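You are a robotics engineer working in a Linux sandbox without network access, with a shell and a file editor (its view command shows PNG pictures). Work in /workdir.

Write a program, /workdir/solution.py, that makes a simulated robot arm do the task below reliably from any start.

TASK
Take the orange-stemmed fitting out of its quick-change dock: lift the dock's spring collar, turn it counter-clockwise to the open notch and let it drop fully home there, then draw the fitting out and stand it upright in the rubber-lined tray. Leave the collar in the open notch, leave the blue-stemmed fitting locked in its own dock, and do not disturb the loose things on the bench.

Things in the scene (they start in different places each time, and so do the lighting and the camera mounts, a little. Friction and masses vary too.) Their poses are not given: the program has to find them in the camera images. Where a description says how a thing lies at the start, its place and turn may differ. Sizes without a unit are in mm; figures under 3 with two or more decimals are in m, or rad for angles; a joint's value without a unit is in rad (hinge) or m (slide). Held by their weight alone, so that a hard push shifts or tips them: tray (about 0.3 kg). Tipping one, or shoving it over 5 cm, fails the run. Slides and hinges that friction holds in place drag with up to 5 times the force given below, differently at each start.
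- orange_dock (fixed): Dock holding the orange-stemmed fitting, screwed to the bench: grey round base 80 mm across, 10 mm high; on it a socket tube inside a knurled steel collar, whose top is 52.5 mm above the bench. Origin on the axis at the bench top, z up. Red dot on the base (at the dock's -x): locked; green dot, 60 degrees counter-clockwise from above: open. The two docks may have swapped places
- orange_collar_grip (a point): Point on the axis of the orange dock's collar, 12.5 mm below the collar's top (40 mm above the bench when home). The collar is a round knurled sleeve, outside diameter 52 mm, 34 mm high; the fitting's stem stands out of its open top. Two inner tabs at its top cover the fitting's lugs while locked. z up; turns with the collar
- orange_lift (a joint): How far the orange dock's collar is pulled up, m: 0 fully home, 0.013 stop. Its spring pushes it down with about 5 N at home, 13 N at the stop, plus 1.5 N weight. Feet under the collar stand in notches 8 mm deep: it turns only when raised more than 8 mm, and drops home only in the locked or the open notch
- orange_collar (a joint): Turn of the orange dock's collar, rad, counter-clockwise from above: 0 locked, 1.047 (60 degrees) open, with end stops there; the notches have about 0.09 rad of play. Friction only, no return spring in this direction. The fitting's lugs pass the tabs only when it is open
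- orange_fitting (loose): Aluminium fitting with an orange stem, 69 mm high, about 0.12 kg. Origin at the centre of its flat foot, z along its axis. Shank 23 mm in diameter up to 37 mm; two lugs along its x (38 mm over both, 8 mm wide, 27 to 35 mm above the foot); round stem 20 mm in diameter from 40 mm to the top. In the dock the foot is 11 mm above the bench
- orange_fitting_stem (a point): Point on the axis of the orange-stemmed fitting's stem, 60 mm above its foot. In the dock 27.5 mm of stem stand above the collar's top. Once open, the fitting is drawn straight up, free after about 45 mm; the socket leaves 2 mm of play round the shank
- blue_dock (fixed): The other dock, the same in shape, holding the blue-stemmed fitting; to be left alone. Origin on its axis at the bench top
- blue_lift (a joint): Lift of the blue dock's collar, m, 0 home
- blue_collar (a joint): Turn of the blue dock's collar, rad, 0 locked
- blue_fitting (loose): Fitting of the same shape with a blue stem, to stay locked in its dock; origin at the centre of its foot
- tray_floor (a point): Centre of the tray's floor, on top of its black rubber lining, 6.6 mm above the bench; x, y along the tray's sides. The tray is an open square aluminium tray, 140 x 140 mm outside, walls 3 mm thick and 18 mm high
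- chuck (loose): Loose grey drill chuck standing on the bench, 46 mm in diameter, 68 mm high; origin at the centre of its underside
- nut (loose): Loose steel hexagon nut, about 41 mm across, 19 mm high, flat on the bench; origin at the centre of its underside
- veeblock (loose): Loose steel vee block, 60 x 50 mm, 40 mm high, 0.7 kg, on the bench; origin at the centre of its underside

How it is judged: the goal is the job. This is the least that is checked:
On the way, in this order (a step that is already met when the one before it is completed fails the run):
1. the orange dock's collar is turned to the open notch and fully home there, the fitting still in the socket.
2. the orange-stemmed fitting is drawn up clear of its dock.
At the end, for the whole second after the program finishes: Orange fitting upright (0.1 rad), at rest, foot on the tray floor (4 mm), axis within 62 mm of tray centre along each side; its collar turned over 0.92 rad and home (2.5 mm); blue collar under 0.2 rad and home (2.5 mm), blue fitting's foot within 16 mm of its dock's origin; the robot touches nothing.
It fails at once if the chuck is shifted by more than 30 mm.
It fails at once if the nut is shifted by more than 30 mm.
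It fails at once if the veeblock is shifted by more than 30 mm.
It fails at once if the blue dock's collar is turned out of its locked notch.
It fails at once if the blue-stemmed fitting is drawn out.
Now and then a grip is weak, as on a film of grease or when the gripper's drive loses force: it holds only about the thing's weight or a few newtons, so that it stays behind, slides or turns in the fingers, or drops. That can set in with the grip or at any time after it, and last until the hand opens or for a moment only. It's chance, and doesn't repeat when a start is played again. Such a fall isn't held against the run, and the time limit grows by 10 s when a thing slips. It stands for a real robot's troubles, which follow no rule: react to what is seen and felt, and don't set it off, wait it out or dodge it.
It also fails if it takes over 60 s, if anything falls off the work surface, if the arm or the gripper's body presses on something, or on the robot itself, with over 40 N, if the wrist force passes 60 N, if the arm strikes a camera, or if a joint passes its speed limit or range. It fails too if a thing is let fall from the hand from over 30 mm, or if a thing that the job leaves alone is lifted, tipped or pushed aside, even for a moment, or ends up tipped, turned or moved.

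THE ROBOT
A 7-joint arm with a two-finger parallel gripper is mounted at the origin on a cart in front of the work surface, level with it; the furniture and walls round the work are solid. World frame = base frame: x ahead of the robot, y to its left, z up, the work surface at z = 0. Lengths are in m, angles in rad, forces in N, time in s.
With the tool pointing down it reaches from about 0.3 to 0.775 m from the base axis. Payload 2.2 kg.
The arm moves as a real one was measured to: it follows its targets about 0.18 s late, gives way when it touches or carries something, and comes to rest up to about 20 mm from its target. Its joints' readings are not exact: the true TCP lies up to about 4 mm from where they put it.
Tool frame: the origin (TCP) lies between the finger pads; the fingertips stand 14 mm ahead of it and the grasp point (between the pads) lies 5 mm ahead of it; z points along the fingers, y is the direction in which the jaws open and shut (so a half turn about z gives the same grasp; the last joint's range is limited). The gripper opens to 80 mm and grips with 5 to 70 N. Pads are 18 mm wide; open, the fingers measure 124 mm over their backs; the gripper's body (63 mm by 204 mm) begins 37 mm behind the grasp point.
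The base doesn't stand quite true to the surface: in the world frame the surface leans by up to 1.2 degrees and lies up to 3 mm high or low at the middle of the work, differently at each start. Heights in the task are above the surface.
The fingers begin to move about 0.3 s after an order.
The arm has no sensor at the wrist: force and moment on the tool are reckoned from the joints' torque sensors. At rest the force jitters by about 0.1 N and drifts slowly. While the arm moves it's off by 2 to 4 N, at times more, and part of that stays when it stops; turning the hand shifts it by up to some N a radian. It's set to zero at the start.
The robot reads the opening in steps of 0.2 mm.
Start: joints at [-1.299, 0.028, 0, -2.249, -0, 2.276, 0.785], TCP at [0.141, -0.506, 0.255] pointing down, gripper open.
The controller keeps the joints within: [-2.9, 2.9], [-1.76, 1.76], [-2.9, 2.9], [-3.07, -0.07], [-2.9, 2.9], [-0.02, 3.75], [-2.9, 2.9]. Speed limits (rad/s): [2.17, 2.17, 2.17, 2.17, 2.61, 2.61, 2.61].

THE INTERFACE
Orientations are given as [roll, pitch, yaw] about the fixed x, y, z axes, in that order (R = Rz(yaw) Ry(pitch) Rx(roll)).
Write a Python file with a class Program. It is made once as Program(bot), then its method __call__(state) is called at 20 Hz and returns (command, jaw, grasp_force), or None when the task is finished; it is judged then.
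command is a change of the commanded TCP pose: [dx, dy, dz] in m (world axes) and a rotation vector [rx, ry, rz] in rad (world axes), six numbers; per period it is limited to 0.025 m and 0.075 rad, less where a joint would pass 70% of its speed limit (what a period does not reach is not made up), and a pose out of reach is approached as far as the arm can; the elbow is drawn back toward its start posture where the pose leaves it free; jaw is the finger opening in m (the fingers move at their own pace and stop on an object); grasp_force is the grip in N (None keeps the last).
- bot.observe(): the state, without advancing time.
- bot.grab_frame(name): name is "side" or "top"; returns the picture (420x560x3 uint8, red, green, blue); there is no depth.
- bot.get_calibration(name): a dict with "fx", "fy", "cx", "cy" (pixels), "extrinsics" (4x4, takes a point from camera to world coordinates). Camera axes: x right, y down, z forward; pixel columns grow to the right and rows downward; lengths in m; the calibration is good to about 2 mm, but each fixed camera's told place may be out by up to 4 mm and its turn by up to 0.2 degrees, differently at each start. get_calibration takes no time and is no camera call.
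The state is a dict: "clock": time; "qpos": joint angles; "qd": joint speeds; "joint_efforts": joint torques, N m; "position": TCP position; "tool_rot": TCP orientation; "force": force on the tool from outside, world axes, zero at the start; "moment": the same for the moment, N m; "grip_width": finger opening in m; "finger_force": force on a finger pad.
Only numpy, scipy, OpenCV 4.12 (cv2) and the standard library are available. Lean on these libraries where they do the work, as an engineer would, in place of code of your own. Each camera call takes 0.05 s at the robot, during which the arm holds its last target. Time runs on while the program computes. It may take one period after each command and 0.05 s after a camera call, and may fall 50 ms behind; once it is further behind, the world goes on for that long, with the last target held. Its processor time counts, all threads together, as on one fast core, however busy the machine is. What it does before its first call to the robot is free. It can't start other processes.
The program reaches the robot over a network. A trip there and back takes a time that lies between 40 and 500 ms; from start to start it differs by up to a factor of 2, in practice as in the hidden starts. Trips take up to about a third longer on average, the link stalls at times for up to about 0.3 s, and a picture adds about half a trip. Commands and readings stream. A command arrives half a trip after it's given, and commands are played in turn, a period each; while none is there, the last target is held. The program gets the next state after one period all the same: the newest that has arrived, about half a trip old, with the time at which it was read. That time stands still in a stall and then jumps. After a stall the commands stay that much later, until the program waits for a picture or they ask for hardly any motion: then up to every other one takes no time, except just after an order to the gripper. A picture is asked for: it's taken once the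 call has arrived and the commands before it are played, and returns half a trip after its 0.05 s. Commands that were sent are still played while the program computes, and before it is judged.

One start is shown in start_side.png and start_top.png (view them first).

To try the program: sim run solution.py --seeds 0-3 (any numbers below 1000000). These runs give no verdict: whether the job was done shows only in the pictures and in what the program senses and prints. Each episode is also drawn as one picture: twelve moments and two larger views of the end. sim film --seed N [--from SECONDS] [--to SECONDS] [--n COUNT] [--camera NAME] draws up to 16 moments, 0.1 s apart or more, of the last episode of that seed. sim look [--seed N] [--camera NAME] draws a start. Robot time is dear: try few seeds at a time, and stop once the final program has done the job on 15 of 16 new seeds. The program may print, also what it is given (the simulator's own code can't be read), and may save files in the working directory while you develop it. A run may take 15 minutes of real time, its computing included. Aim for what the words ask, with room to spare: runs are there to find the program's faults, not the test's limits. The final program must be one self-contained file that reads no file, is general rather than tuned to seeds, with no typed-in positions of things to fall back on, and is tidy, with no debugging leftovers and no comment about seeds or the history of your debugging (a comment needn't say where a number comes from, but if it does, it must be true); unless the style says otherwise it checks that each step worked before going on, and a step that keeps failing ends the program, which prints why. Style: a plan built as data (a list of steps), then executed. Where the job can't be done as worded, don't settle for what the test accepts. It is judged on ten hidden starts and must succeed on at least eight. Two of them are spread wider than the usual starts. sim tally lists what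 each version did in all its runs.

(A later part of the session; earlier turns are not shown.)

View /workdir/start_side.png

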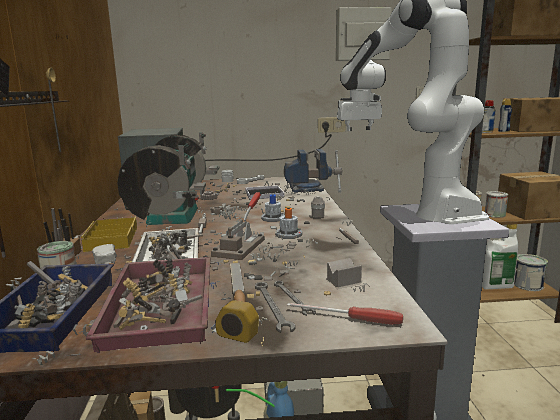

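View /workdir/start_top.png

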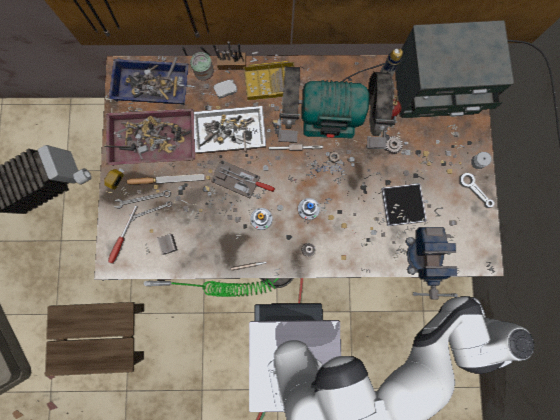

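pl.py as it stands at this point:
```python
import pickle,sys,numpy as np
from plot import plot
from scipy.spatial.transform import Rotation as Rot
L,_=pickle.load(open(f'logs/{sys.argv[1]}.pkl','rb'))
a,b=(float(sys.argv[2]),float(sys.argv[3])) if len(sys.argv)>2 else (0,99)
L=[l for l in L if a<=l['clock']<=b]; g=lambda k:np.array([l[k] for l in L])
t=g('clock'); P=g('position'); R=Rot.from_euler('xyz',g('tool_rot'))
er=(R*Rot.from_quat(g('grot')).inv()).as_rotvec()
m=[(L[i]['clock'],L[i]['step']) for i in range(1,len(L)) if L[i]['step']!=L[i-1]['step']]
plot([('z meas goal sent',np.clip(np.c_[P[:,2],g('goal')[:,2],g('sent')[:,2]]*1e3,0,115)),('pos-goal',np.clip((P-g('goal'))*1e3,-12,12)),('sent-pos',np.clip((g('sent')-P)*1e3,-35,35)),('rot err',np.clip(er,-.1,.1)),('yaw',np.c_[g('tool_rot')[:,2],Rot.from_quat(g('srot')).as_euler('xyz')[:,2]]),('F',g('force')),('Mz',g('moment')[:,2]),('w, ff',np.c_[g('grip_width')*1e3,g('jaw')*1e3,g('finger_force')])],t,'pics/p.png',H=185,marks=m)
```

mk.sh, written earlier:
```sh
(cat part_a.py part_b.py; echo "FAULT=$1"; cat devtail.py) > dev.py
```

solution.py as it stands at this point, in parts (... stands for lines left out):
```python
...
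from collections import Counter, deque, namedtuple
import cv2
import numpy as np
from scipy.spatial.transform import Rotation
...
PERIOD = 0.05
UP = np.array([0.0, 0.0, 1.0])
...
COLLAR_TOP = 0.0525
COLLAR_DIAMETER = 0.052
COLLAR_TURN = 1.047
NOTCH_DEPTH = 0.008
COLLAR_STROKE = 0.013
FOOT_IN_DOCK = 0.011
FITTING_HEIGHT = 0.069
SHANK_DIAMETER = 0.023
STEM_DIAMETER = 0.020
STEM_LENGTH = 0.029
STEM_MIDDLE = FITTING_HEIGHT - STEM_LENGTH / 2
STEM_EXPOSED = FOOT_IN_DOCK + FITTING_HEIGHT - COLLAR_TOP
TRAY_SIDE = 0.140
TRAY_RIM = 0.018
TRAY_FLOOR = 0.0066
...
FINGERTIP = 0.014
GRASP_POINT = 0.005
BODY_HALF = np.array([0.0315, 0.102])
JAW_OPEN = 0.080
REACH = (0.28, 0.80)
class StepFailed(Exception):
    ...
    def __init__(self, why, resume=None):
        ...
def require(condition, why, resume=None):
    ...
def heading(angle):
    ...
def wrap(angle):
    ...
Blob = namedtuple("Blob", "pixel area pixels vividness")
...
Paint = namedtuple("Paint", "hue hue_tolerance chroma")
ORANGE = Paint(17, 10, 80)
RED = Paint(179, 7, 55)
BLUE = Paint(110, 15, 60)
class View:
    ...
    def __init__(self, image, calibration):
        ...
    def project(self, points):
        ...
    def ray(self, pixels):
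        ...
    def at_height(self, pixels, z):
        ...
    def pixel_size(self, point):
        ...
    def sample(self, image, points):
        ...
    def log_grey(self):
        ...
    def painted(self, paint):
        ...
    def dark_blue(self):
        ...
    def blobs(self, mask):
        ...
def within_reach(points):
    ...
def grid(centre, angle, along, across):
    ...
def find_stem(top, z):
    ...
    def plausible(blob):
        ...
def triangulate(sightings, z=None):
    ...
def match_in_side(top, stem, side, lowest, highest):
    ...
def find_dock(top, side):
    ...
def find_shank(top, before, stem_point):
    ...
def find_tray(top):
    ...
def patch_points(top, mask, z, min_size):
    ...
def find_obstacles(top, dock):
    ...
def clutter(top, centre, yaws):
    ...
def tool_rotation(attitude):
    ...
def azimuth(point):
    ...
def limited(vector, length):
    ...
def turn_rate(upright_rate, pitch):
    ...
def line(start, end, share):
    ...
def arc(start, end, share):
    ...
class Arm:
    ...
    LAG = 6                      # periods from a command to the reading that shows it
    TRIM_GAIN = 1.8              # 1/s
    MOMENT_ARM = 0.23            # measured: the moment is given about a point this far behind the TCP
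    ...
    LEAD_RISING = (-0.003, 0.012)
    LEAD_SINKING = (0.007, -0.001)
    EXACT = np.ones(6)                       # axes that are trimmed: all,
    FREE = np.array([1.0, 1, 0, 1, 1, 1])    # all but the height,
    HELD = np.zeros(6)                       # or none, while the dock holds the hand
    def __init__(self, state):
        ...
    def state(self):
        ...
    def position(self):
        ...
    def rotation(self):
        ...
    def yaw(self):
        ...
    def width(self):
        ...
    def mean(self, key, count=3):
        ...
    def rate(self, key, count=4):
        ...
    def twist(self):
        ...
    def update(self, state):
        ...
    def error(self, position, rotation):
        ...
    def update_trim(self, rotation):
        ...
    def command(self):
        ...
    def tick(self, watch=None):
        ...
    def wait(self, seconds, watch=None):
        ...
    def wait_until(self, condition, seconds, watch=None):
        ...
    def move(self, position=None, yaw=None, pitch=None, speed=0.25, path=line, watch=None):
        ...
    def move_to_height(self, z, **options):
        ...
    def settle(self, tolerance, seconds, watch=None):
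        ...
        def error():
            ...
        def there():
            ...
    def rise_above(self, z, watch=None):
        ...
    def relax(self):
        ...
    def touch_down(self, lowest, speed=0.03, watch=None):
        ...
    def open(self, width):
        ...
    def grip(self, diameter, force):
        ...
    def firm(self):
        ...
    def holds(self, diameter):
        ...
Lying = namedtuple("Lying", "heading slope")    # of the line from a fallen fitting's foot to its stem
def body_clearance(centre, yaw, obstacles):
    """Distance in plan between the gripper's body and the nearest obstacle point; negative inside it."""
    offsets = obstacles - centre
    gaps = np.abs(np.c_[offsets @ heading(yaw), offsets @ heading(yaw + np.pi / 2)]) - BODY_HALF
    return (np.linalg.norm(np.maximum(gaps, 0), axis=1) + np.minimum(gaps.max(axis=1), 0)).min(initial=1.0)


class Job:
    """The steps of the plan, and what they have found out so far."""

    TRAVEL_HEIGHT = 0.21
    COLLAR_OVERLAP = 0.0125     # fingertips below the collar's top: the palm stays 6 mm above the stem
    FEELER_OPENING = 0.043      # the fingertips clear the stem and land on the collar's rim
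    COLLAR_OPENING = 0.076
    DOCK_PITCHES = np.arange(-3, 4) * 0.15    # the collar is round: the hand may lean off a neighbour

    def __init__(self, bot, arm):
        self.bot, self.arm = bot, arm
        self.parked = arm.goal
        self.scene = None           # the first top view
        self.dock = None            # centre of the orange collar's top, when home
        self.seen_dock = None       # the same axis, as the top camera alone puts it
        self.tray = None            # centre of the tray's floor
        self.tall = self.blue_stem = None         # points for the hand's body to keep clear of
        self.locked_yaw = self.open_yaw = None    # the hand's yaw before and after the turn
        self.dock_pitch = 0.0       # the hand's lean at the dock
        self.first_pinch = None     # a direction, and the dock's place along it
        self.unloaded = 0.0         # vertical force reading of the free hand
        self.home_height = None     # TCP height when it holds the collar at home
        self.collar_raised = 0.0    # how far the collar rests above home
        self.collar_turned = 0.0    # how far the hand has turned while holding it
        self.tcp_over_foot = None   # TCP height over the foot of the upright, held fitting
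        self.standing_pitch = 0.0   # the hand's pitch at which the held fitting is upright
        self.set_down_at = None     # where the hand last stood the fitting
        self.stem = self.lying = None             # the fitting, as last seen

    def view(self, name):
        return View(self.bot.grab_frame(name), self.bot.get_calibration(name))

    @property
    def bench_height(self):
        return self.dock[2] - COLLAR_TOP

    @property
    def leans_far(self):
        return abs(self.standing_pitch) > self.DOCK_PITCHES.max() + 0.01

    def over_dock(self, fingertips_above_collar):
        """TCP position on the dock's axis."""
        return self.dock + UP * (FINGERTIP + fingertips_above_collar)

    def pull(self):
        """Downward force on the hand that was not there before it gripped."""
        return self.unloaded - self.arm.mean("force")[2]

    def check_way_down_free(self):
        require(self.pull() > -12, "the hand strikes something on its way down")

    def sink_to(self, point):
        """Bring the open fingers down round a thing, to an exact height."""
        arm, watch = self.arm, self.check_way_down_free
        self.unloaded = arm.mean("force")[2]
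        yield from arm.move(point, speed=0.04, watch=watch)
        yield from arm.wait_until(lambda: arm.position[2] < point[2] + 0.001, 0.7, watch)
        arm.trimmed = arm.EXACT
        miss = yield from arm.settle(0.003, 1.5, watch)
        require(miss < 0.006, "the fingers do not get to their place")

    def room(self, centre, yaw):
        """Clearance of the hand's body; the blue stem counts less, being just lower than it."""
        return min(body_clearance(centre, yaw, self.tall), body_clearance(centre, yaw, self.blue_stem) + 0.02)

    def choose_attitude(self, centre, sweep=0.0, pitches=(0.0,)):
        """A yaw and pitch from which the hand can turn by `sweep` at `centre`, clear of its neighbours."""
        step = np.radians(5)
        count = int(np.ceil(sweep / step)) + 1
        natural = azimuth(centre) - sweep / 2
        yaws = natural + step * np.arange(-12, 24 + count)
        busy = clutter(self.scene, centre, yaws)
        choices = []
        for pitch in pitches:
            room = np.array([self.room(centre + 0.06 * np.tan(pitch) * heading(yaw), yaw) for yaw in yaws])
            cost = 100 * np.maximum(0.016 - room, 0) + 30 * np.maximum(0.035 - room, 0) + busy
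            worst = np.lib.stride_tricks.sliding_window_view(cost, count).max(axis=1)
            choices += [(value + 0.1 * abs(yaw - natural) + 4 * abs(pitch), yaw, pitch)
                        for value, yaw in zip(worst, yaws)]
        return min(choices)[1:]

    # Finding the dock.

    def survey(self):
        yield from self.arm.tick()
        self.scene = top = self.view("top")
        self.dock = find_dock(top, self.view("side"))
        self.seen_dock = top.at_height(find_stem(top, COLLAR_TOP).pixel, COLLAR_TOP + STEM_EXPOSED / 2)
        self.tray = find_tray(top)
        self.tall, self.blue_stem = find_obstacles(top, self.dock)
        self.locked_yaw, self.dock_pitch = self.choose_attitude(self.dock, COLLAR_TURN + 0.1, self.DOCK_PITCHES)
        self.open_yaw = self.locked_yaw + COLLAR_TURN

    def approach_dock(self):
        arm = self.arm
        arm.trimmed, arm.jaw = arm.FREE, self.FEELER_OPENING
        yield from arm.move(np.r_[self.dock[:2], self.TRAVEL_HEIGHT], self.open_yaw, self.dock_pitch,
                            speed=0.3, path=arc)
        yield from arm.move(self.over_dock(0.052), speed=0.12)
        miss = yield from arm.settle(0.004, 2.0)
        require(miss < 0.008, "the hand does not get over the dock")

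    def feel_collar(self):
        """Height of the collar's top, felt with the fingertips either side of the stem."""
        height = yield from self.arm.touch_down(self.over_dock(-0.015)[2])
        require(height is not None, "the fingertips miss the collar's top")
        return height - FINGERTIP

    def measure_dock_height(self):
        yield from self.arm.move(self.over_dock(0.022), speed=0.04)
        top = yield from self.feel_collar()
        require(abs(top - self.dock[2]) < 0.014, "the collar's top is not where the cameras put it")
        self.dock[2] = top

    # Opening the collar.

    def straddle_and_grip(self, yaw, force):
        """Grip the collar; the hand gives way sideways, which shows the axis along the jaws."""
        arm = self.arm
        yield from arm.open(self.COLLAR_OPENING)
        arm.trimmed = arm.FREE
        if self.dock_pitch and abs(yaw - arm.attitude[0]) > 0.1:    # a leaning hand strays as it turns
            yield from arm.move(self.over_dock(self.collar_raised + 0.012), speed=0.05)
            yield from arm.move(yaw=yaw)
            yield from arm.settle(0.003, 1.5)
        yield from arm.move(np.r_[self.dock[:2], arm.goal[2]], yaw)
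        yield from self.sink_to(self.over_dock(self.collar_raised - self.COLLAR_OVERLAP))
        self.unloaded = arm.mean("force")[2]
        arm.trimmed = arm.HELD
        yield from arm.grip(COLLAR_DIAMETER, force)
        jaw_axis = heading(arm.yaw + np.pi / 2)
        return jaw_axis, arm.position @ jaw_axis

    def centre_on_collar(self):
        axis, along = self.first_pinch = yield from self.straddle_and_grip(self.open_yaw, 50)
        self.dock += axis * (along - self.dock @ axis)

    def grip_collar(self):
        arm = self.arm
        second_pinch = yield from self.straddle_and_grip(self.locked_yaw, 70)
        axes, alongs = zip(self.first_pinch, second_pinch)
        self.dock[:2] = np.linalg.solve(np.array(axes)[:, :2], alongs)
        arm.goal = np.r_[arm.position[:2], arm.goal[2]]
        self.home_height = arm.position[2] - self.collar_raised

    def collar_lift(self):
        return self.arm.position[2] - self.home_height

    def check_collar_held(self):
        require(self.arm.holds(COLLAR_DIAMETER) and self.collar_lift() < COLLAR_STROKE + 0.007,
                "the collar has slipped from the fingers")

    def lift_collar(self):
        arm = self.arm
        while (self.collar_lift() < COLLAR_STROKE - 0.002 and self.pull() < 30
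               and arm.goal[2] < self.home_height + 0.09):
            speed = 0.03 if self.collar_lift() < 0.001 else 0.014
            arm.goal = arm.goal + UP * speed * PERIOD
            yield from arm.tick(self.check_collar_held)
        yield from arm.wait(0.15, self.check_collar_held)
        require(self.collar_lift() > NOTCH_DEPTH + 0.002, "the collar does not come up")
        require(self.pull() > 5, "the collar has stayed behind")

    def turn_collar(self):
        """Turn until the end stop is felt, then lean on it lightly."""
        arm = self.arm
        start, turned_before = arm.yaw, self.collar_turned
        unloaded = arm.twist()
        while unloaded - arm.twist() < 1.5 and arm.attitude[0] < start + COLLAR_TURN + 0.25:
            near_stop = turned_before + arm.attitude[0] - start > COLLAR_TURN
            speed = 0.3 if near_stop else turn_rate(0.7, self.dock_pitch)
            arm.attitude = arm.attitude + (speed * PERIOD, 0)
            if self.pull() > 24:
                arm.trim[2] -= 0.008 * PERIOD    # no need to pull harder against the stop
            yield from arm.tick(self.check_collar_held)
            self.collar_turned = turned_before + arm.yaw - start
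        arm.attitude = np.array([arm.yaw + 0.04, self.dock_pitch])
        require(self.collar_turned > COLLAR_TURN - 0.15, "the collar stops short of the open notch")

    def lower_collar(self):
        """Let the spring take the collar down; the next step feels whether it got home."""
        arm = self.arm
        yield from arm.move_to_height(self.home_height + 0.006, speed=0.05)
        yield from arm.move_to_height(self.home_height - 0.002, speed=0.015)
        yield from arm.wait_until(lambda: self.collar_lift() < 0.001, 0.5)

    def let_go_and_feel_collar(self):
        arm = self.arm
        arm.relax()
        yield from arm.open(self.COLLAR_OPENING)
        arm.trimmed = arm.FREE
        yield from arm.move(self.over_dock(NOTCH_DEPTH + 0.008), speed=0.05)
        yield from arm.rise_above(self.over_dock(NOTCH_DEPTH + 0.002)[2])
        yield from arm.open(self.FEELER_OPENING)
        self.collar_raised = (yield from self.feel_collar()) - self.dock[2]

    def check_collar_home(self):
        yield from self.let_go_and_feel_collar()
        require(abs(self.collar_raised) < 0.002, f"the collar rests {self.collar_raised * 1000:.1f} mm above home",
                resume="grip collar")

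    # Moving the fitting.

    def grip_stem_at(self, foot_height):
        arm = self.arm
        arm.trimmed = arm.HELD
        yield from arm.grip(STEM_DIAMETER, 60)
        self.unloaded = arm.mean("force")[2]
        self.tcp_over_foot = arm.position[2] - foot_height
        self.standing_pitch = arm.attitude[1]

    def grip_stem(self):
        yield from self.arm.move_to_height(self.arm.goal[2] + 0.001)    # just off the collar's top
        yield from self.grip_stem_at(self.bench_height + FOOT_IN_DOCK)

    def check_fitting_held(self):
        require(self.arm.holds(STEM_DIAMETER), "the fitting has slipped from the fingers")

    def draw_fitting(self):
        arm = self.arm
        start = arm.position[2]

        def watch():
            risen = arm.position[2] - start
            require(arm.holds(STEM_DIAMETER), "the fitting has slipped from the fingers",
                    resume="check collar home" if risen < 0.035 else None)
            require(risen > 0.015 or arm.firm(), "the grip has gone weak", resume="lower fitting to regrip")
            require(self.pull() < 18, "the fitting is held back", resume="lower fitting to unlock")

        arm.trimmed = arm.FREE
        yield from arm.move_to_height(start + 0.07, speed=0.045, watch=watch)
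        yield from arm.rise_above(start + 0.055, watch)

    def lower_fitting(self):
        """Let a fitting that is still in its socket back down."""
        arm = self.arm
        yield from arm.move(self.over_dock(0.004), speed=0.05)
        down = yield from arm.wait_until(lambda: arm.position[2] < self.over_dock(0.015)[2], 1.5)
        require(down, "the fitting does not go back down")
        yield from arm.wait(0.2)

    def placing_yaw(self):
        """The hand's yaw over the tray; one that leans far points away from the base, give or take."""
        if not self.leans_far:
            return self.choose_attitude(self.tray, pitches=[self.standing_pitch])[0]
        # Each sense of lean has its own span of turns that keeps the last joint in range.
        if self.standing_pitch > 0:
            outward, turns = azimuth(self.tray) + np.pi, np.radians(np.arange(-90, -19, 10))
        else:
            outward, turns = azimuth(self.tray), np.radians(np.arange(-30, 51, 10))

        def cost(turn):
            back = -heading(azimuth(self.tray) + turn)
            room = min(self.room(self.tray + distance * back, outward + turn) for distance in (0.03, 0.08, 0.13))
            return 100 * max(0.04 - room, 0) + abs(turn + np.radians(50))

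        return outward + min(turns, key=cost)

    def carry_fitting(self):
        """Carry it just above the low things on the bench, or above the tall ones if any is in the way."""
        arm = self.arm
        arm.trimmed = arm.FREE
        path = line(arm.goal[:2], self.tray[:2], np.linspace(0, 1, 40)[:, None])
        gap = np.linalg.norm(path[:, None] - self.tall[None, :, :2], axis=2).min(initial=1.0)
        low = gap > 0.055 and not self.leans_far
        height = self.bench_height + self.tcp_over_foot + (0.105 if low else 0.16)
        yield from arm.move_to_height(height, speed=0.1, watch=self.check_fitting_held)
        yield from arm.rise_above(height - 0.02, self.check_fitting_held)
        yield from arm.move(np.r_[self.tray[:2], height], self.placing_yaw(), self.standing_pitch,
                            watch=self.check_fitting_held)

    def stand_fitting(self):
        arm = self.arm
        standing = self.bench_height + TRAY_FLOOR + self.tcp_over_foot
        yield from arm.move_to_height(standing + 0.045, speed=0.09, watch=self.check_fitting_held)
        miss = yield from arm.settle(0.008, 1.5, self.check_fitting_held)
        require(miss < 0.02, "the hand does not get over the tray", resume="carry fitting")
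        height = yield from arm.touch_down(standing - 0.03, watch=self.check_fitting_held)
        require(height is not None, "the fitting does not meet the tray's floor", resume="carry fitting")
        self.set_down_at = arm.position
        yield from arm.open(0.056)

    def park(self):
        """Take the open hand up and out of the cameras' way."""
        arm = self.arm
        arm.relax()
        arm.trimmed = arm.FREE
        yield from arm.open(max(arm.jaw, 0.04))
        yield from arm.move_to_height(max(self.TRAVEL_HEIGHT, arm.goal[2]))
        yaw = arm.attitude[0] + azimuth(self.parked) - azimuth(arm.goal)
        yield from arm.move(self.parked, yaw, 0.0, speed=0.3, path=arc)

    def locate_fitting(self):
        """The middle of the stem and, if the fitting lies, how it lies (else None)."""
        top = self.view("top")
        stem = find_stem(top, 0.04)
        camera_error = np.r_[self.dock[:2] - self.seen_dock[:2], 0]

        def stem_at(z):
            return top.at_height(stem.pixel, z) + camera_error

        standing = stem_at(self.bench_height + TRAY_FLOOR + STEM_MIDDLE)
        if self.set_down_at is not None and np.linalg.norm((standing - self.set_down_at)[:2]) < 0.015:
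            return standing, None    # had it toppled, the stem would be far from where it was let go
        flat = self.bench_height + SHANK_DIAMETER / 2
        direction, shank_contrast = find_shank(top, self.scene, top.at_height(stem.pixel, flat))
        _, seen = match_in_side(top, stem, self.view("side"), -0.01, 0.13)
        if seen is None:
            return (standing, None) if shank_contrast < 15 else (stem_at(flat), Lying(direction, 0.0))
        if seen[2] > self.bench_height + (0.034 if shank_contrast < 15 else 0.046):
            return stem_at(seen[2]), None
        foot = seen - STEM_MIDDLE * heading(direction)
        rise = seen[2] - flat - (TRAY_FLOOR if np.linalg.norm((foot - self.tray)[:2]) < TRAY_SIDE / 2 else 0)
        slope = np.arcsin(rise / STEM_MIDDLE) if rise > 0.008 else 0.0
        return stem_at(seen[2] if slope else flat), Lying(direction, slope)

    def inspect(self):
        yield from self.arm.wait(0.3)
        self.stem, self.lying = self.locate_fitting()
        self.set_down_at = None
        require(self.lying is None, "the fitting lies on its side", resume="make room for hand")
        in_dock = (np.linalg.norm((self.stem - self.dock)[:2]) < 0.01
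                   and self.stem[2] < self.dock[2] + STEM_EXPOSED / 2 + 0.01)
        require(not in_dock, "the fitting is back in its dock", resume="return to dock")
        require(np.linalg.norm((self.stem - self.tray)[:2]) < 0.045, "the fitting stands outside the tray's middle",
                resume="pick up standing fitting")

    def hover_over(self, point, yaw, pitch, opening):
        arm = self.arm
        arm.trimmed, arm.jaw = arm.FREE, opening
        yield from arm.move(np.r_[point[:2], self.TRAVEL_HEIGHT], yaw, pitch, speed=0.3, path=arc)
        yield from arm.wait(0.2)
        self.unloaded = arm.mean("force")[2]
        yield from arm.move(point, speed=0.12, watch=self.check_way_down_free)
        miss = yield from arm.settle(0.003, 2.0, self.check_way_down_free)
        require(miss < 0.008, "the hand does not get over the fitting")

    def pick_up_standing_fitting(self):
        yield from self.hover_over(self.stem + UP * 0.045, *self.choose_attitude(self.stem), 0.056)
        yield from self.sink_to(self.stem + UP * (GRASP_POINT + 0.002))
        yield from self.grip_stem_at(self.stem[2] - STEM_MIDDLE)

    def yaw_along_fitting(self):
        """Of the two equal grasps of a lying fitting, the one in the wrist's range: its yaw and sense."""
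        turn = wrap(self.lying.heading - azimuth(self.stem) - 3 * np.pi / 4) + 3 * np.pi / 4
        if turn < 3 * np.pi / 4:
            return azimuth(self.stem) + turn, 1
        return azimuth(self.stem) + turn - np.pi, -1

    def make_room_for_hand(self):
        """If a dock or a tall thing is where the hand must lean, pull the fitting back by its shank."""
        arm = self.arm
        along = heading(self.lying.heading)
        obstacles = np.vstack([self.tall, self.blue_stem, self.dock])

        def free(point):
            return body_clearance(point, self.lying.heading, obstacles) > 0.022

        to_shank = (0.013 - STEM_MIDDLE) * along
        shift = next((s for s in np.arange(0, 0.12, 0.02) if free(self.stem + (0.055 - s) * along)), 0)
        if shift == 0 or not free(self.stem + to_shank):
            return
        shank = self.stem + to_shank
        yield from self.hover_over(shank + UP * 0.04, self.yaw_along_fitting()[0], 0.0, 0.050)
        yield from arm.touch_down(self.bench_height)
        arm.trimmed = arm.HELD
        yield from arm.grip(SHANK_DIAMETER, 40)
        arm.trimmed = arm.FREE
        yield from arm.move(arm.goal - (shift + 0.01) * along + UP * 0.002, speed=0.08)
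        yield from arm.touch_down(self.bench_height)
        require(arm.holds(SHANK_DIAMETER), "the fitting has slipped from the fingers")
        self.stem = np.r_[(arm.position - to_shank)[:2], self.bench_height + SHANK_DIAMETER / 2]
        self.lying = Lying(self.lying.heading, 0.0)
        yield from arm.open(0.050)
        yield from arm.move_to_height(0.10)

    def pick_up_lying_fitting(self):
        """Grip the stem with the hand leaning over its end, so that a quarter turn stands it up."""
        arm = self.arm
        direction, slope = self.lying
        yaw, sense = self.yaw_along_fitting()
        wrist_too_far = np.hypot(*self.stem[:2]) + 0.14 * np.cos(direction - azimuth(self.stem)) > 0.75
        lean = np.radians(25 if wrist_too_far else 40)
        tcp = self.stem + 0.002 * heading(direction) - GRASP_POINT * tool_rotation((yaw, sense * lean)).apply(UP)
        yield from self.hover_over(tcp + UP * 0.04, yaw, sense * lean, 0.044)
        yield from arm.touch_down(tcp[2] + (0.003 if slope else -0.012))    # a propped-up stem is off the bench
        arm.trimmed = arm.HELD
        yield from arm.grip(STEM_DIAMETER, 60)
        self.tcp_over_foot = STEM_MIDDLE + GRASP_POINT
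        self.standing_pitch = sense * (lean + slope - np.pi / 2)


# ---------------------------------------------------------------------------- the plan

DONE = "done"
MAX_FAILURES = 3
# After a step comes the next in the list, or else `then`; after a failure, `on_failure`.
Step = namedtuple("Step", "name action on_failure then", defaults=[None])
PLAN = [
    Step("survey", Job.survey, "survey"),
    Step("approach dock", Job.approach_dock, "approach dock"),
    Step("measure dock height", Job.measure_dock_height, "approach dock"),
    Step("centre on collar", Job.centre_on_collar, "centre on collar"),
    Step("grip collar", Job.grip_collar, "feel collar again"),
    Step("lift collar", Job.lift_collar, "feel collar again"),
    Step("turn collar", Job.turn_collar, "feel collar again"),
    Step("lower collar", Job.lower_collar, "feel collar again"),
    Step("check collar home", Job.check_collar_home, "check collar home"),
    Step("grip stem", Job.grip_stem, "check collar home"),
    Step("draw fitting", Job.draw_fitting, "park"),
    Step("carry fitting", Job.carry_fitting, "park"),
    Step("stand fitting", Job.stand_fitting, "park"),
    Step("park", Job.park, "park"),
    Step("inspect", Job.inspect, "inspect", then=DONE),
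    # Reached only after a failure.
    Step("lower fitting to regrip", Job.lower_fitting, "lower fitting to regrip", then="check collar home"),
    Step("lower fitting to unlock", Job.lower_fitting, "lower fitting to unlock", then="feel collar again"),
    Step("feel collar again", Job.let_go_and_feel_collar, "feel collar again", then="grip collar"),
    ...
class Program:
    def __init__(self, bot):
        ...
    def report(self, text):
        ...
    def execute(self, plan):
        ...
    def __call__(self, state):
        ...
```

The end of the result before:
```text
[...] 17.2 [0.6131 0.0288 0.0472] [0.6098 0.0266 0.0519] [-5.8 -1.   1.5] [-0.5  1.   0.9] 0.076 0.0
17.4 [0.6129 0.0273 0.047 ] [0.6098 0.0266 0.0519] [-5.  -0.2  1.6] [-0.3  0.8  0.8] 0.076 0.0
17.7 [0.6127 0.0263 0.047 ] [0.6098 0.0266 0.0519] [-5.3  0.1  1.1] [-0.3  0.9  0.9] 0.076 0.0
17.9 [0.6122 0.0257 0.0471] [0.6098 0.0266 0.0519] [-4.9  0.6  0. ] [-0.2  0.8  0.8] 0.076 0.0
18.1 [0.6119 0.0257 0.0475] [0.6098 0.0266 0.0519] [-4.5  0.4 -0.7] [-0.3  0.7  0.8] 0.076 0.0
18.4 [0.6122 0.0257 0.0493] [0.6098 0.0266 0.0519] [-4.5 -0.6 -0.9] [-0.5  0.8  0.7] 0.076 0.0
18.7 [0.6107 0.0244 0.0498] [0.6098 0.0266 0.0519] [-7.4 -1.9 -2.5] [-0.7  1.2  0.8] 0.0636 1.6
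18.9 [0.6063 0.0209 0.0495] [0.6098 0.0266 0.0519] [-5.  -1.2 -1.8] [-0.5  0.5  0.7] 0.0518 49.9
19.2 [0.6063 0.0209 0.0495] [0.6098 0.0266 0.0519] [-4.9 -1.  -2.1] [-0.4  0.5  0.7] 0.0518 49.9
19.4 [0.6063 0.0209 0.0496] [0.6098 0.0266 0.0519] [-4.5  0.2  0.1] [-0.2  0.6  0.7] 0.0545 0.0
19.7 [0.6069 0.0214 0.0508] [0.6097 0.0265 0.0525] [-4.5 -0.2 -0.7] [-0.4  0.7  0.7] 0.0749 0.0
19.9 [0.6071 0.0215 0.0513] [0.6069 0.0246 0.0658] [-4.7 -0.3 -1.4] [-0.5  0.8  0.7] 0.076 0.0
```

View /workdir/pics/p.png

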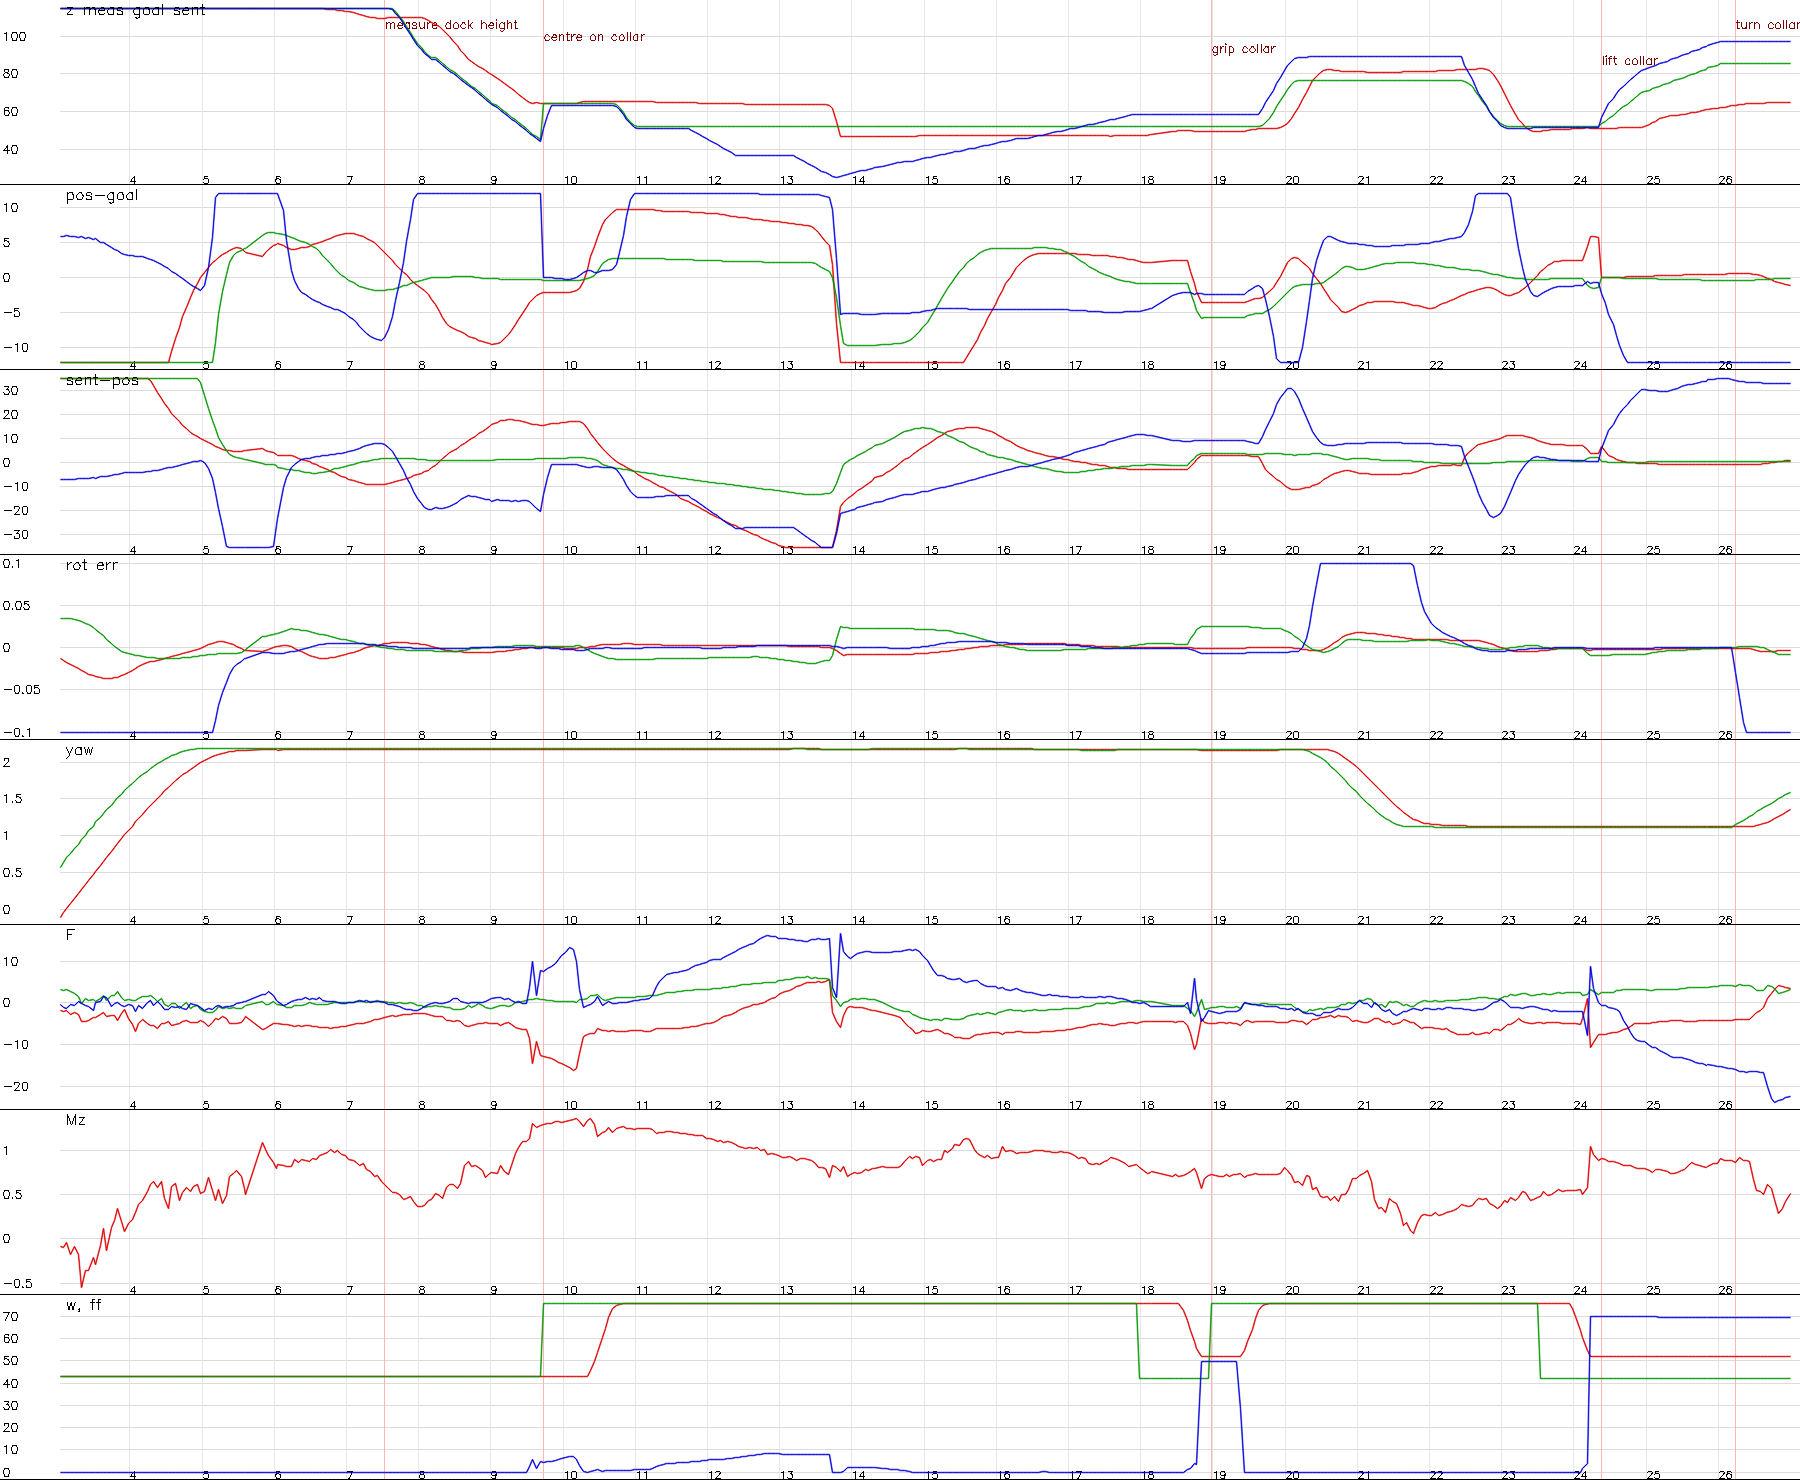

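```bash
cd /workdir; python3 - <<'E'
s=open('part_b.py').read()
def rep(a,b,n=1):
    global s
    assert s.count(a)==n,(a,s.count(a)); s=s.replace(a,b)
a=s.index("    def straddle_and_grip"); b=s.index("    def grip_collar")
s=s[:a]+'''    def open_above_collar(self, yaw):
        """Lift off first: a fingertip resting on the collar would walk the hand aside as it opens."""
        arm = self.arm
        arm.trimmed = arm.FREE
        yield from arm.move(self.over_dock(self.collar_raised + 0.006), speed=0.05)
        yield from arm.rise_above(self.over_dock(self.collar_raised + 0.001)[2])
        yield from arm.open(self.COLLAR_OPENING)
        yield from arm.move(yaw=yaw)
        yield from arm.settle(0.005, 1.0)

    def straddle_and_grip(self, force):
        """Grip the collar; the hand gives way sideways, which shows the axis along the jaws."""
        arm = self.arm
        yield from self.sink_to(self.over_dock(self.collar_raised - self.COLLAR_OVERLAP))
        self.unloaded = arm.mean("force")[2]
        arm.trimmed = arm.HELD
        yield from arm.grip(COLLAR_DIAMETER, force)
        jaw_axis = heading(arm.yaw + np.pi / 2)
        return jaw_axis, arm.position @ jaw_axis

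    def centre_on_collar(self):
        yield from self.open_above_collar(self.open_yaw)
        axis, along = self.first_pinch = yield from self.straddle_and_grip(50)
        self.dock += axis * (along - self.dock @ axis)

    def turn_hand_back(self):
        arm = self.arm
        yield from arm.open(self.COLLAR_OPENING)
        if self.dock_pitch:    # a leaning hand strays too much to turn beside the collar
            yield from self.open_above_collar(self.locked_yaw)
        else:
            arm.trimmed = arm.FREE
            yield from arm.move(np.r_[self.dock[:2], arm.goal[2]], self.locked_yaw)

    def line_up_again(self):
        yield from self.open_above_collar(self.locked_yaw)

    def back_off(self):
        """Let go of the collar, or of whatever the hand has met, without changing height."""
        self.arm.relax()
        yield from self.arm.open(self.COLLAR_OPENING)

'''+s[b:]
rep("self.straddle_and_grip(self.locked_yaw, 70)","self.straddle_and_grip(70)")
rep('''        arm.relax()
        yield from arm.open(self.COLLAR_OPENING)
        arm.trimmed = arm.FREE
''','''        yield from self.back_off()
        arm.trimmed = arm.FREE
''')
rep('''        miss = yield from arm.settle(0.004, 2.0)
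        require(miss < 0.008,''','''        miss = yield from arm.settle(0.007, 2.0)
        require(miss < 0.010,''')
rep('resume="grip collar")','resume="line up again")')
rep('then="grip collar"),','),\n    Step("line up again", Job.line_up_again, "feel collar again", then="grip collar"),')
rep('"feel collar again", ),','"feel collar again"),')
rep('''Job.centre_on_collar, "centre on collar"),
''','''Job.centre_on_collar, "back off"),
    Step("turn hand back", Job.turn_hand_back, "feel collar again"),
''')
rep('''    # Reached only after a failure.
''','''    # Reached only after a failure.
    Step("back off", Job.back_off, "back off", then="centre on collar"),
''')
open('part_b.py','w').write(s)
E
cat part_a.py part_b.py > solution.py; sh mk.sh None; sim run dev.py --seeds 103; sh mk.sh "('lift collar',1.2,'weak')"; sim run dev.py --seeds 116; python3 pl.py 18
```

View /workdir/pics/p.png

```text
seed 103: ran (50.63 s, 0.47 s of it while the program computed)
  peaks (forces smoothed over 0.04 s; joint_speed as a share of its limit): {'wrist_N': 21.84, 'joint_speed': 0.34}
  printed:
    /workdir/logs/17.pkl
     12.5 s  'centre on collar' failed: the fingers do not get to their place; going on with 'back off'
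     16.8 s  'centre on collar' failed: the fingers do not get to their place; going on with 'back off'
     48.9 s  done: the collar is home in the open notch and the fitting stands in the tray
    approach dock 0.0 | measure dock height 6.4 | centre on collar 8.5 | turn hand back 22.0 | grip collar 25.1 | lift collar 27.0 | turn collar 28.8 | lower collar 31.3 | check collar home 32.5 | grip stem 35.9 | draw fitting 36.8 | carry fitting 38.6 | stand fitting 41.8 | park 45.9 | inspect 48.6
    dock [0.6084 0.0176 0.0503] seen [0.6098 0.0266 0.0662] tray [ 0.62  -0.274  0.007] raised -0.0001 turned 1.093 yaw 1.13 stem [ 0.62066813 -0.27450006  0.05894393]
seed 103 drawn, picture: /workdir/pics/film_25_103.png
1 run
seed 116: ran (47.74 s, 0.45 s of it while the program computed)
  peaks (forces smoothed over 0.04 s; joint_speed as a share of its limit): {'wrist_N': 28.5, 'joint_speed': 0.41}
  printed:
    /workdir/logs/18.pkl
     17.9 s  'turn collar' failed: the collar has slipped from the fingers; going on with 'feel collar again'
     46.1 s  done: the collar is home in the open notch and the fitting stands in the tray
    approach dock 0.0 | measure dock height 4.8 | centre on collar 7.1 | turn hand back 12.8 | grip collar 15.0 | lift collar 16.4 | turn collar 17.7 | feel collar again 17.9 | line up again 20.9 | grip collar 23.1 | lift collar 26.4 | turn collar 27.8 | lower collar 29.8 | check collar home 30.7 | grip stem 34.0 | draw fitting 35.0 | carry fitting 36.8 | stand fitting 39.6 | park 43.6 | inspect 45.8
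    dock [0.3825 0.2807 0.0538] seen [0.3826 0.2833 0.0662] tray [ 0.439 -0.285  0.007] raised 0.0003 turned 1.058 yaw 0.06 stem [ 0.43439683 -0.28675244  0.06244385]
seed 116 drawn, picture: /workdir/pics/film_26_116.png
1 run
```

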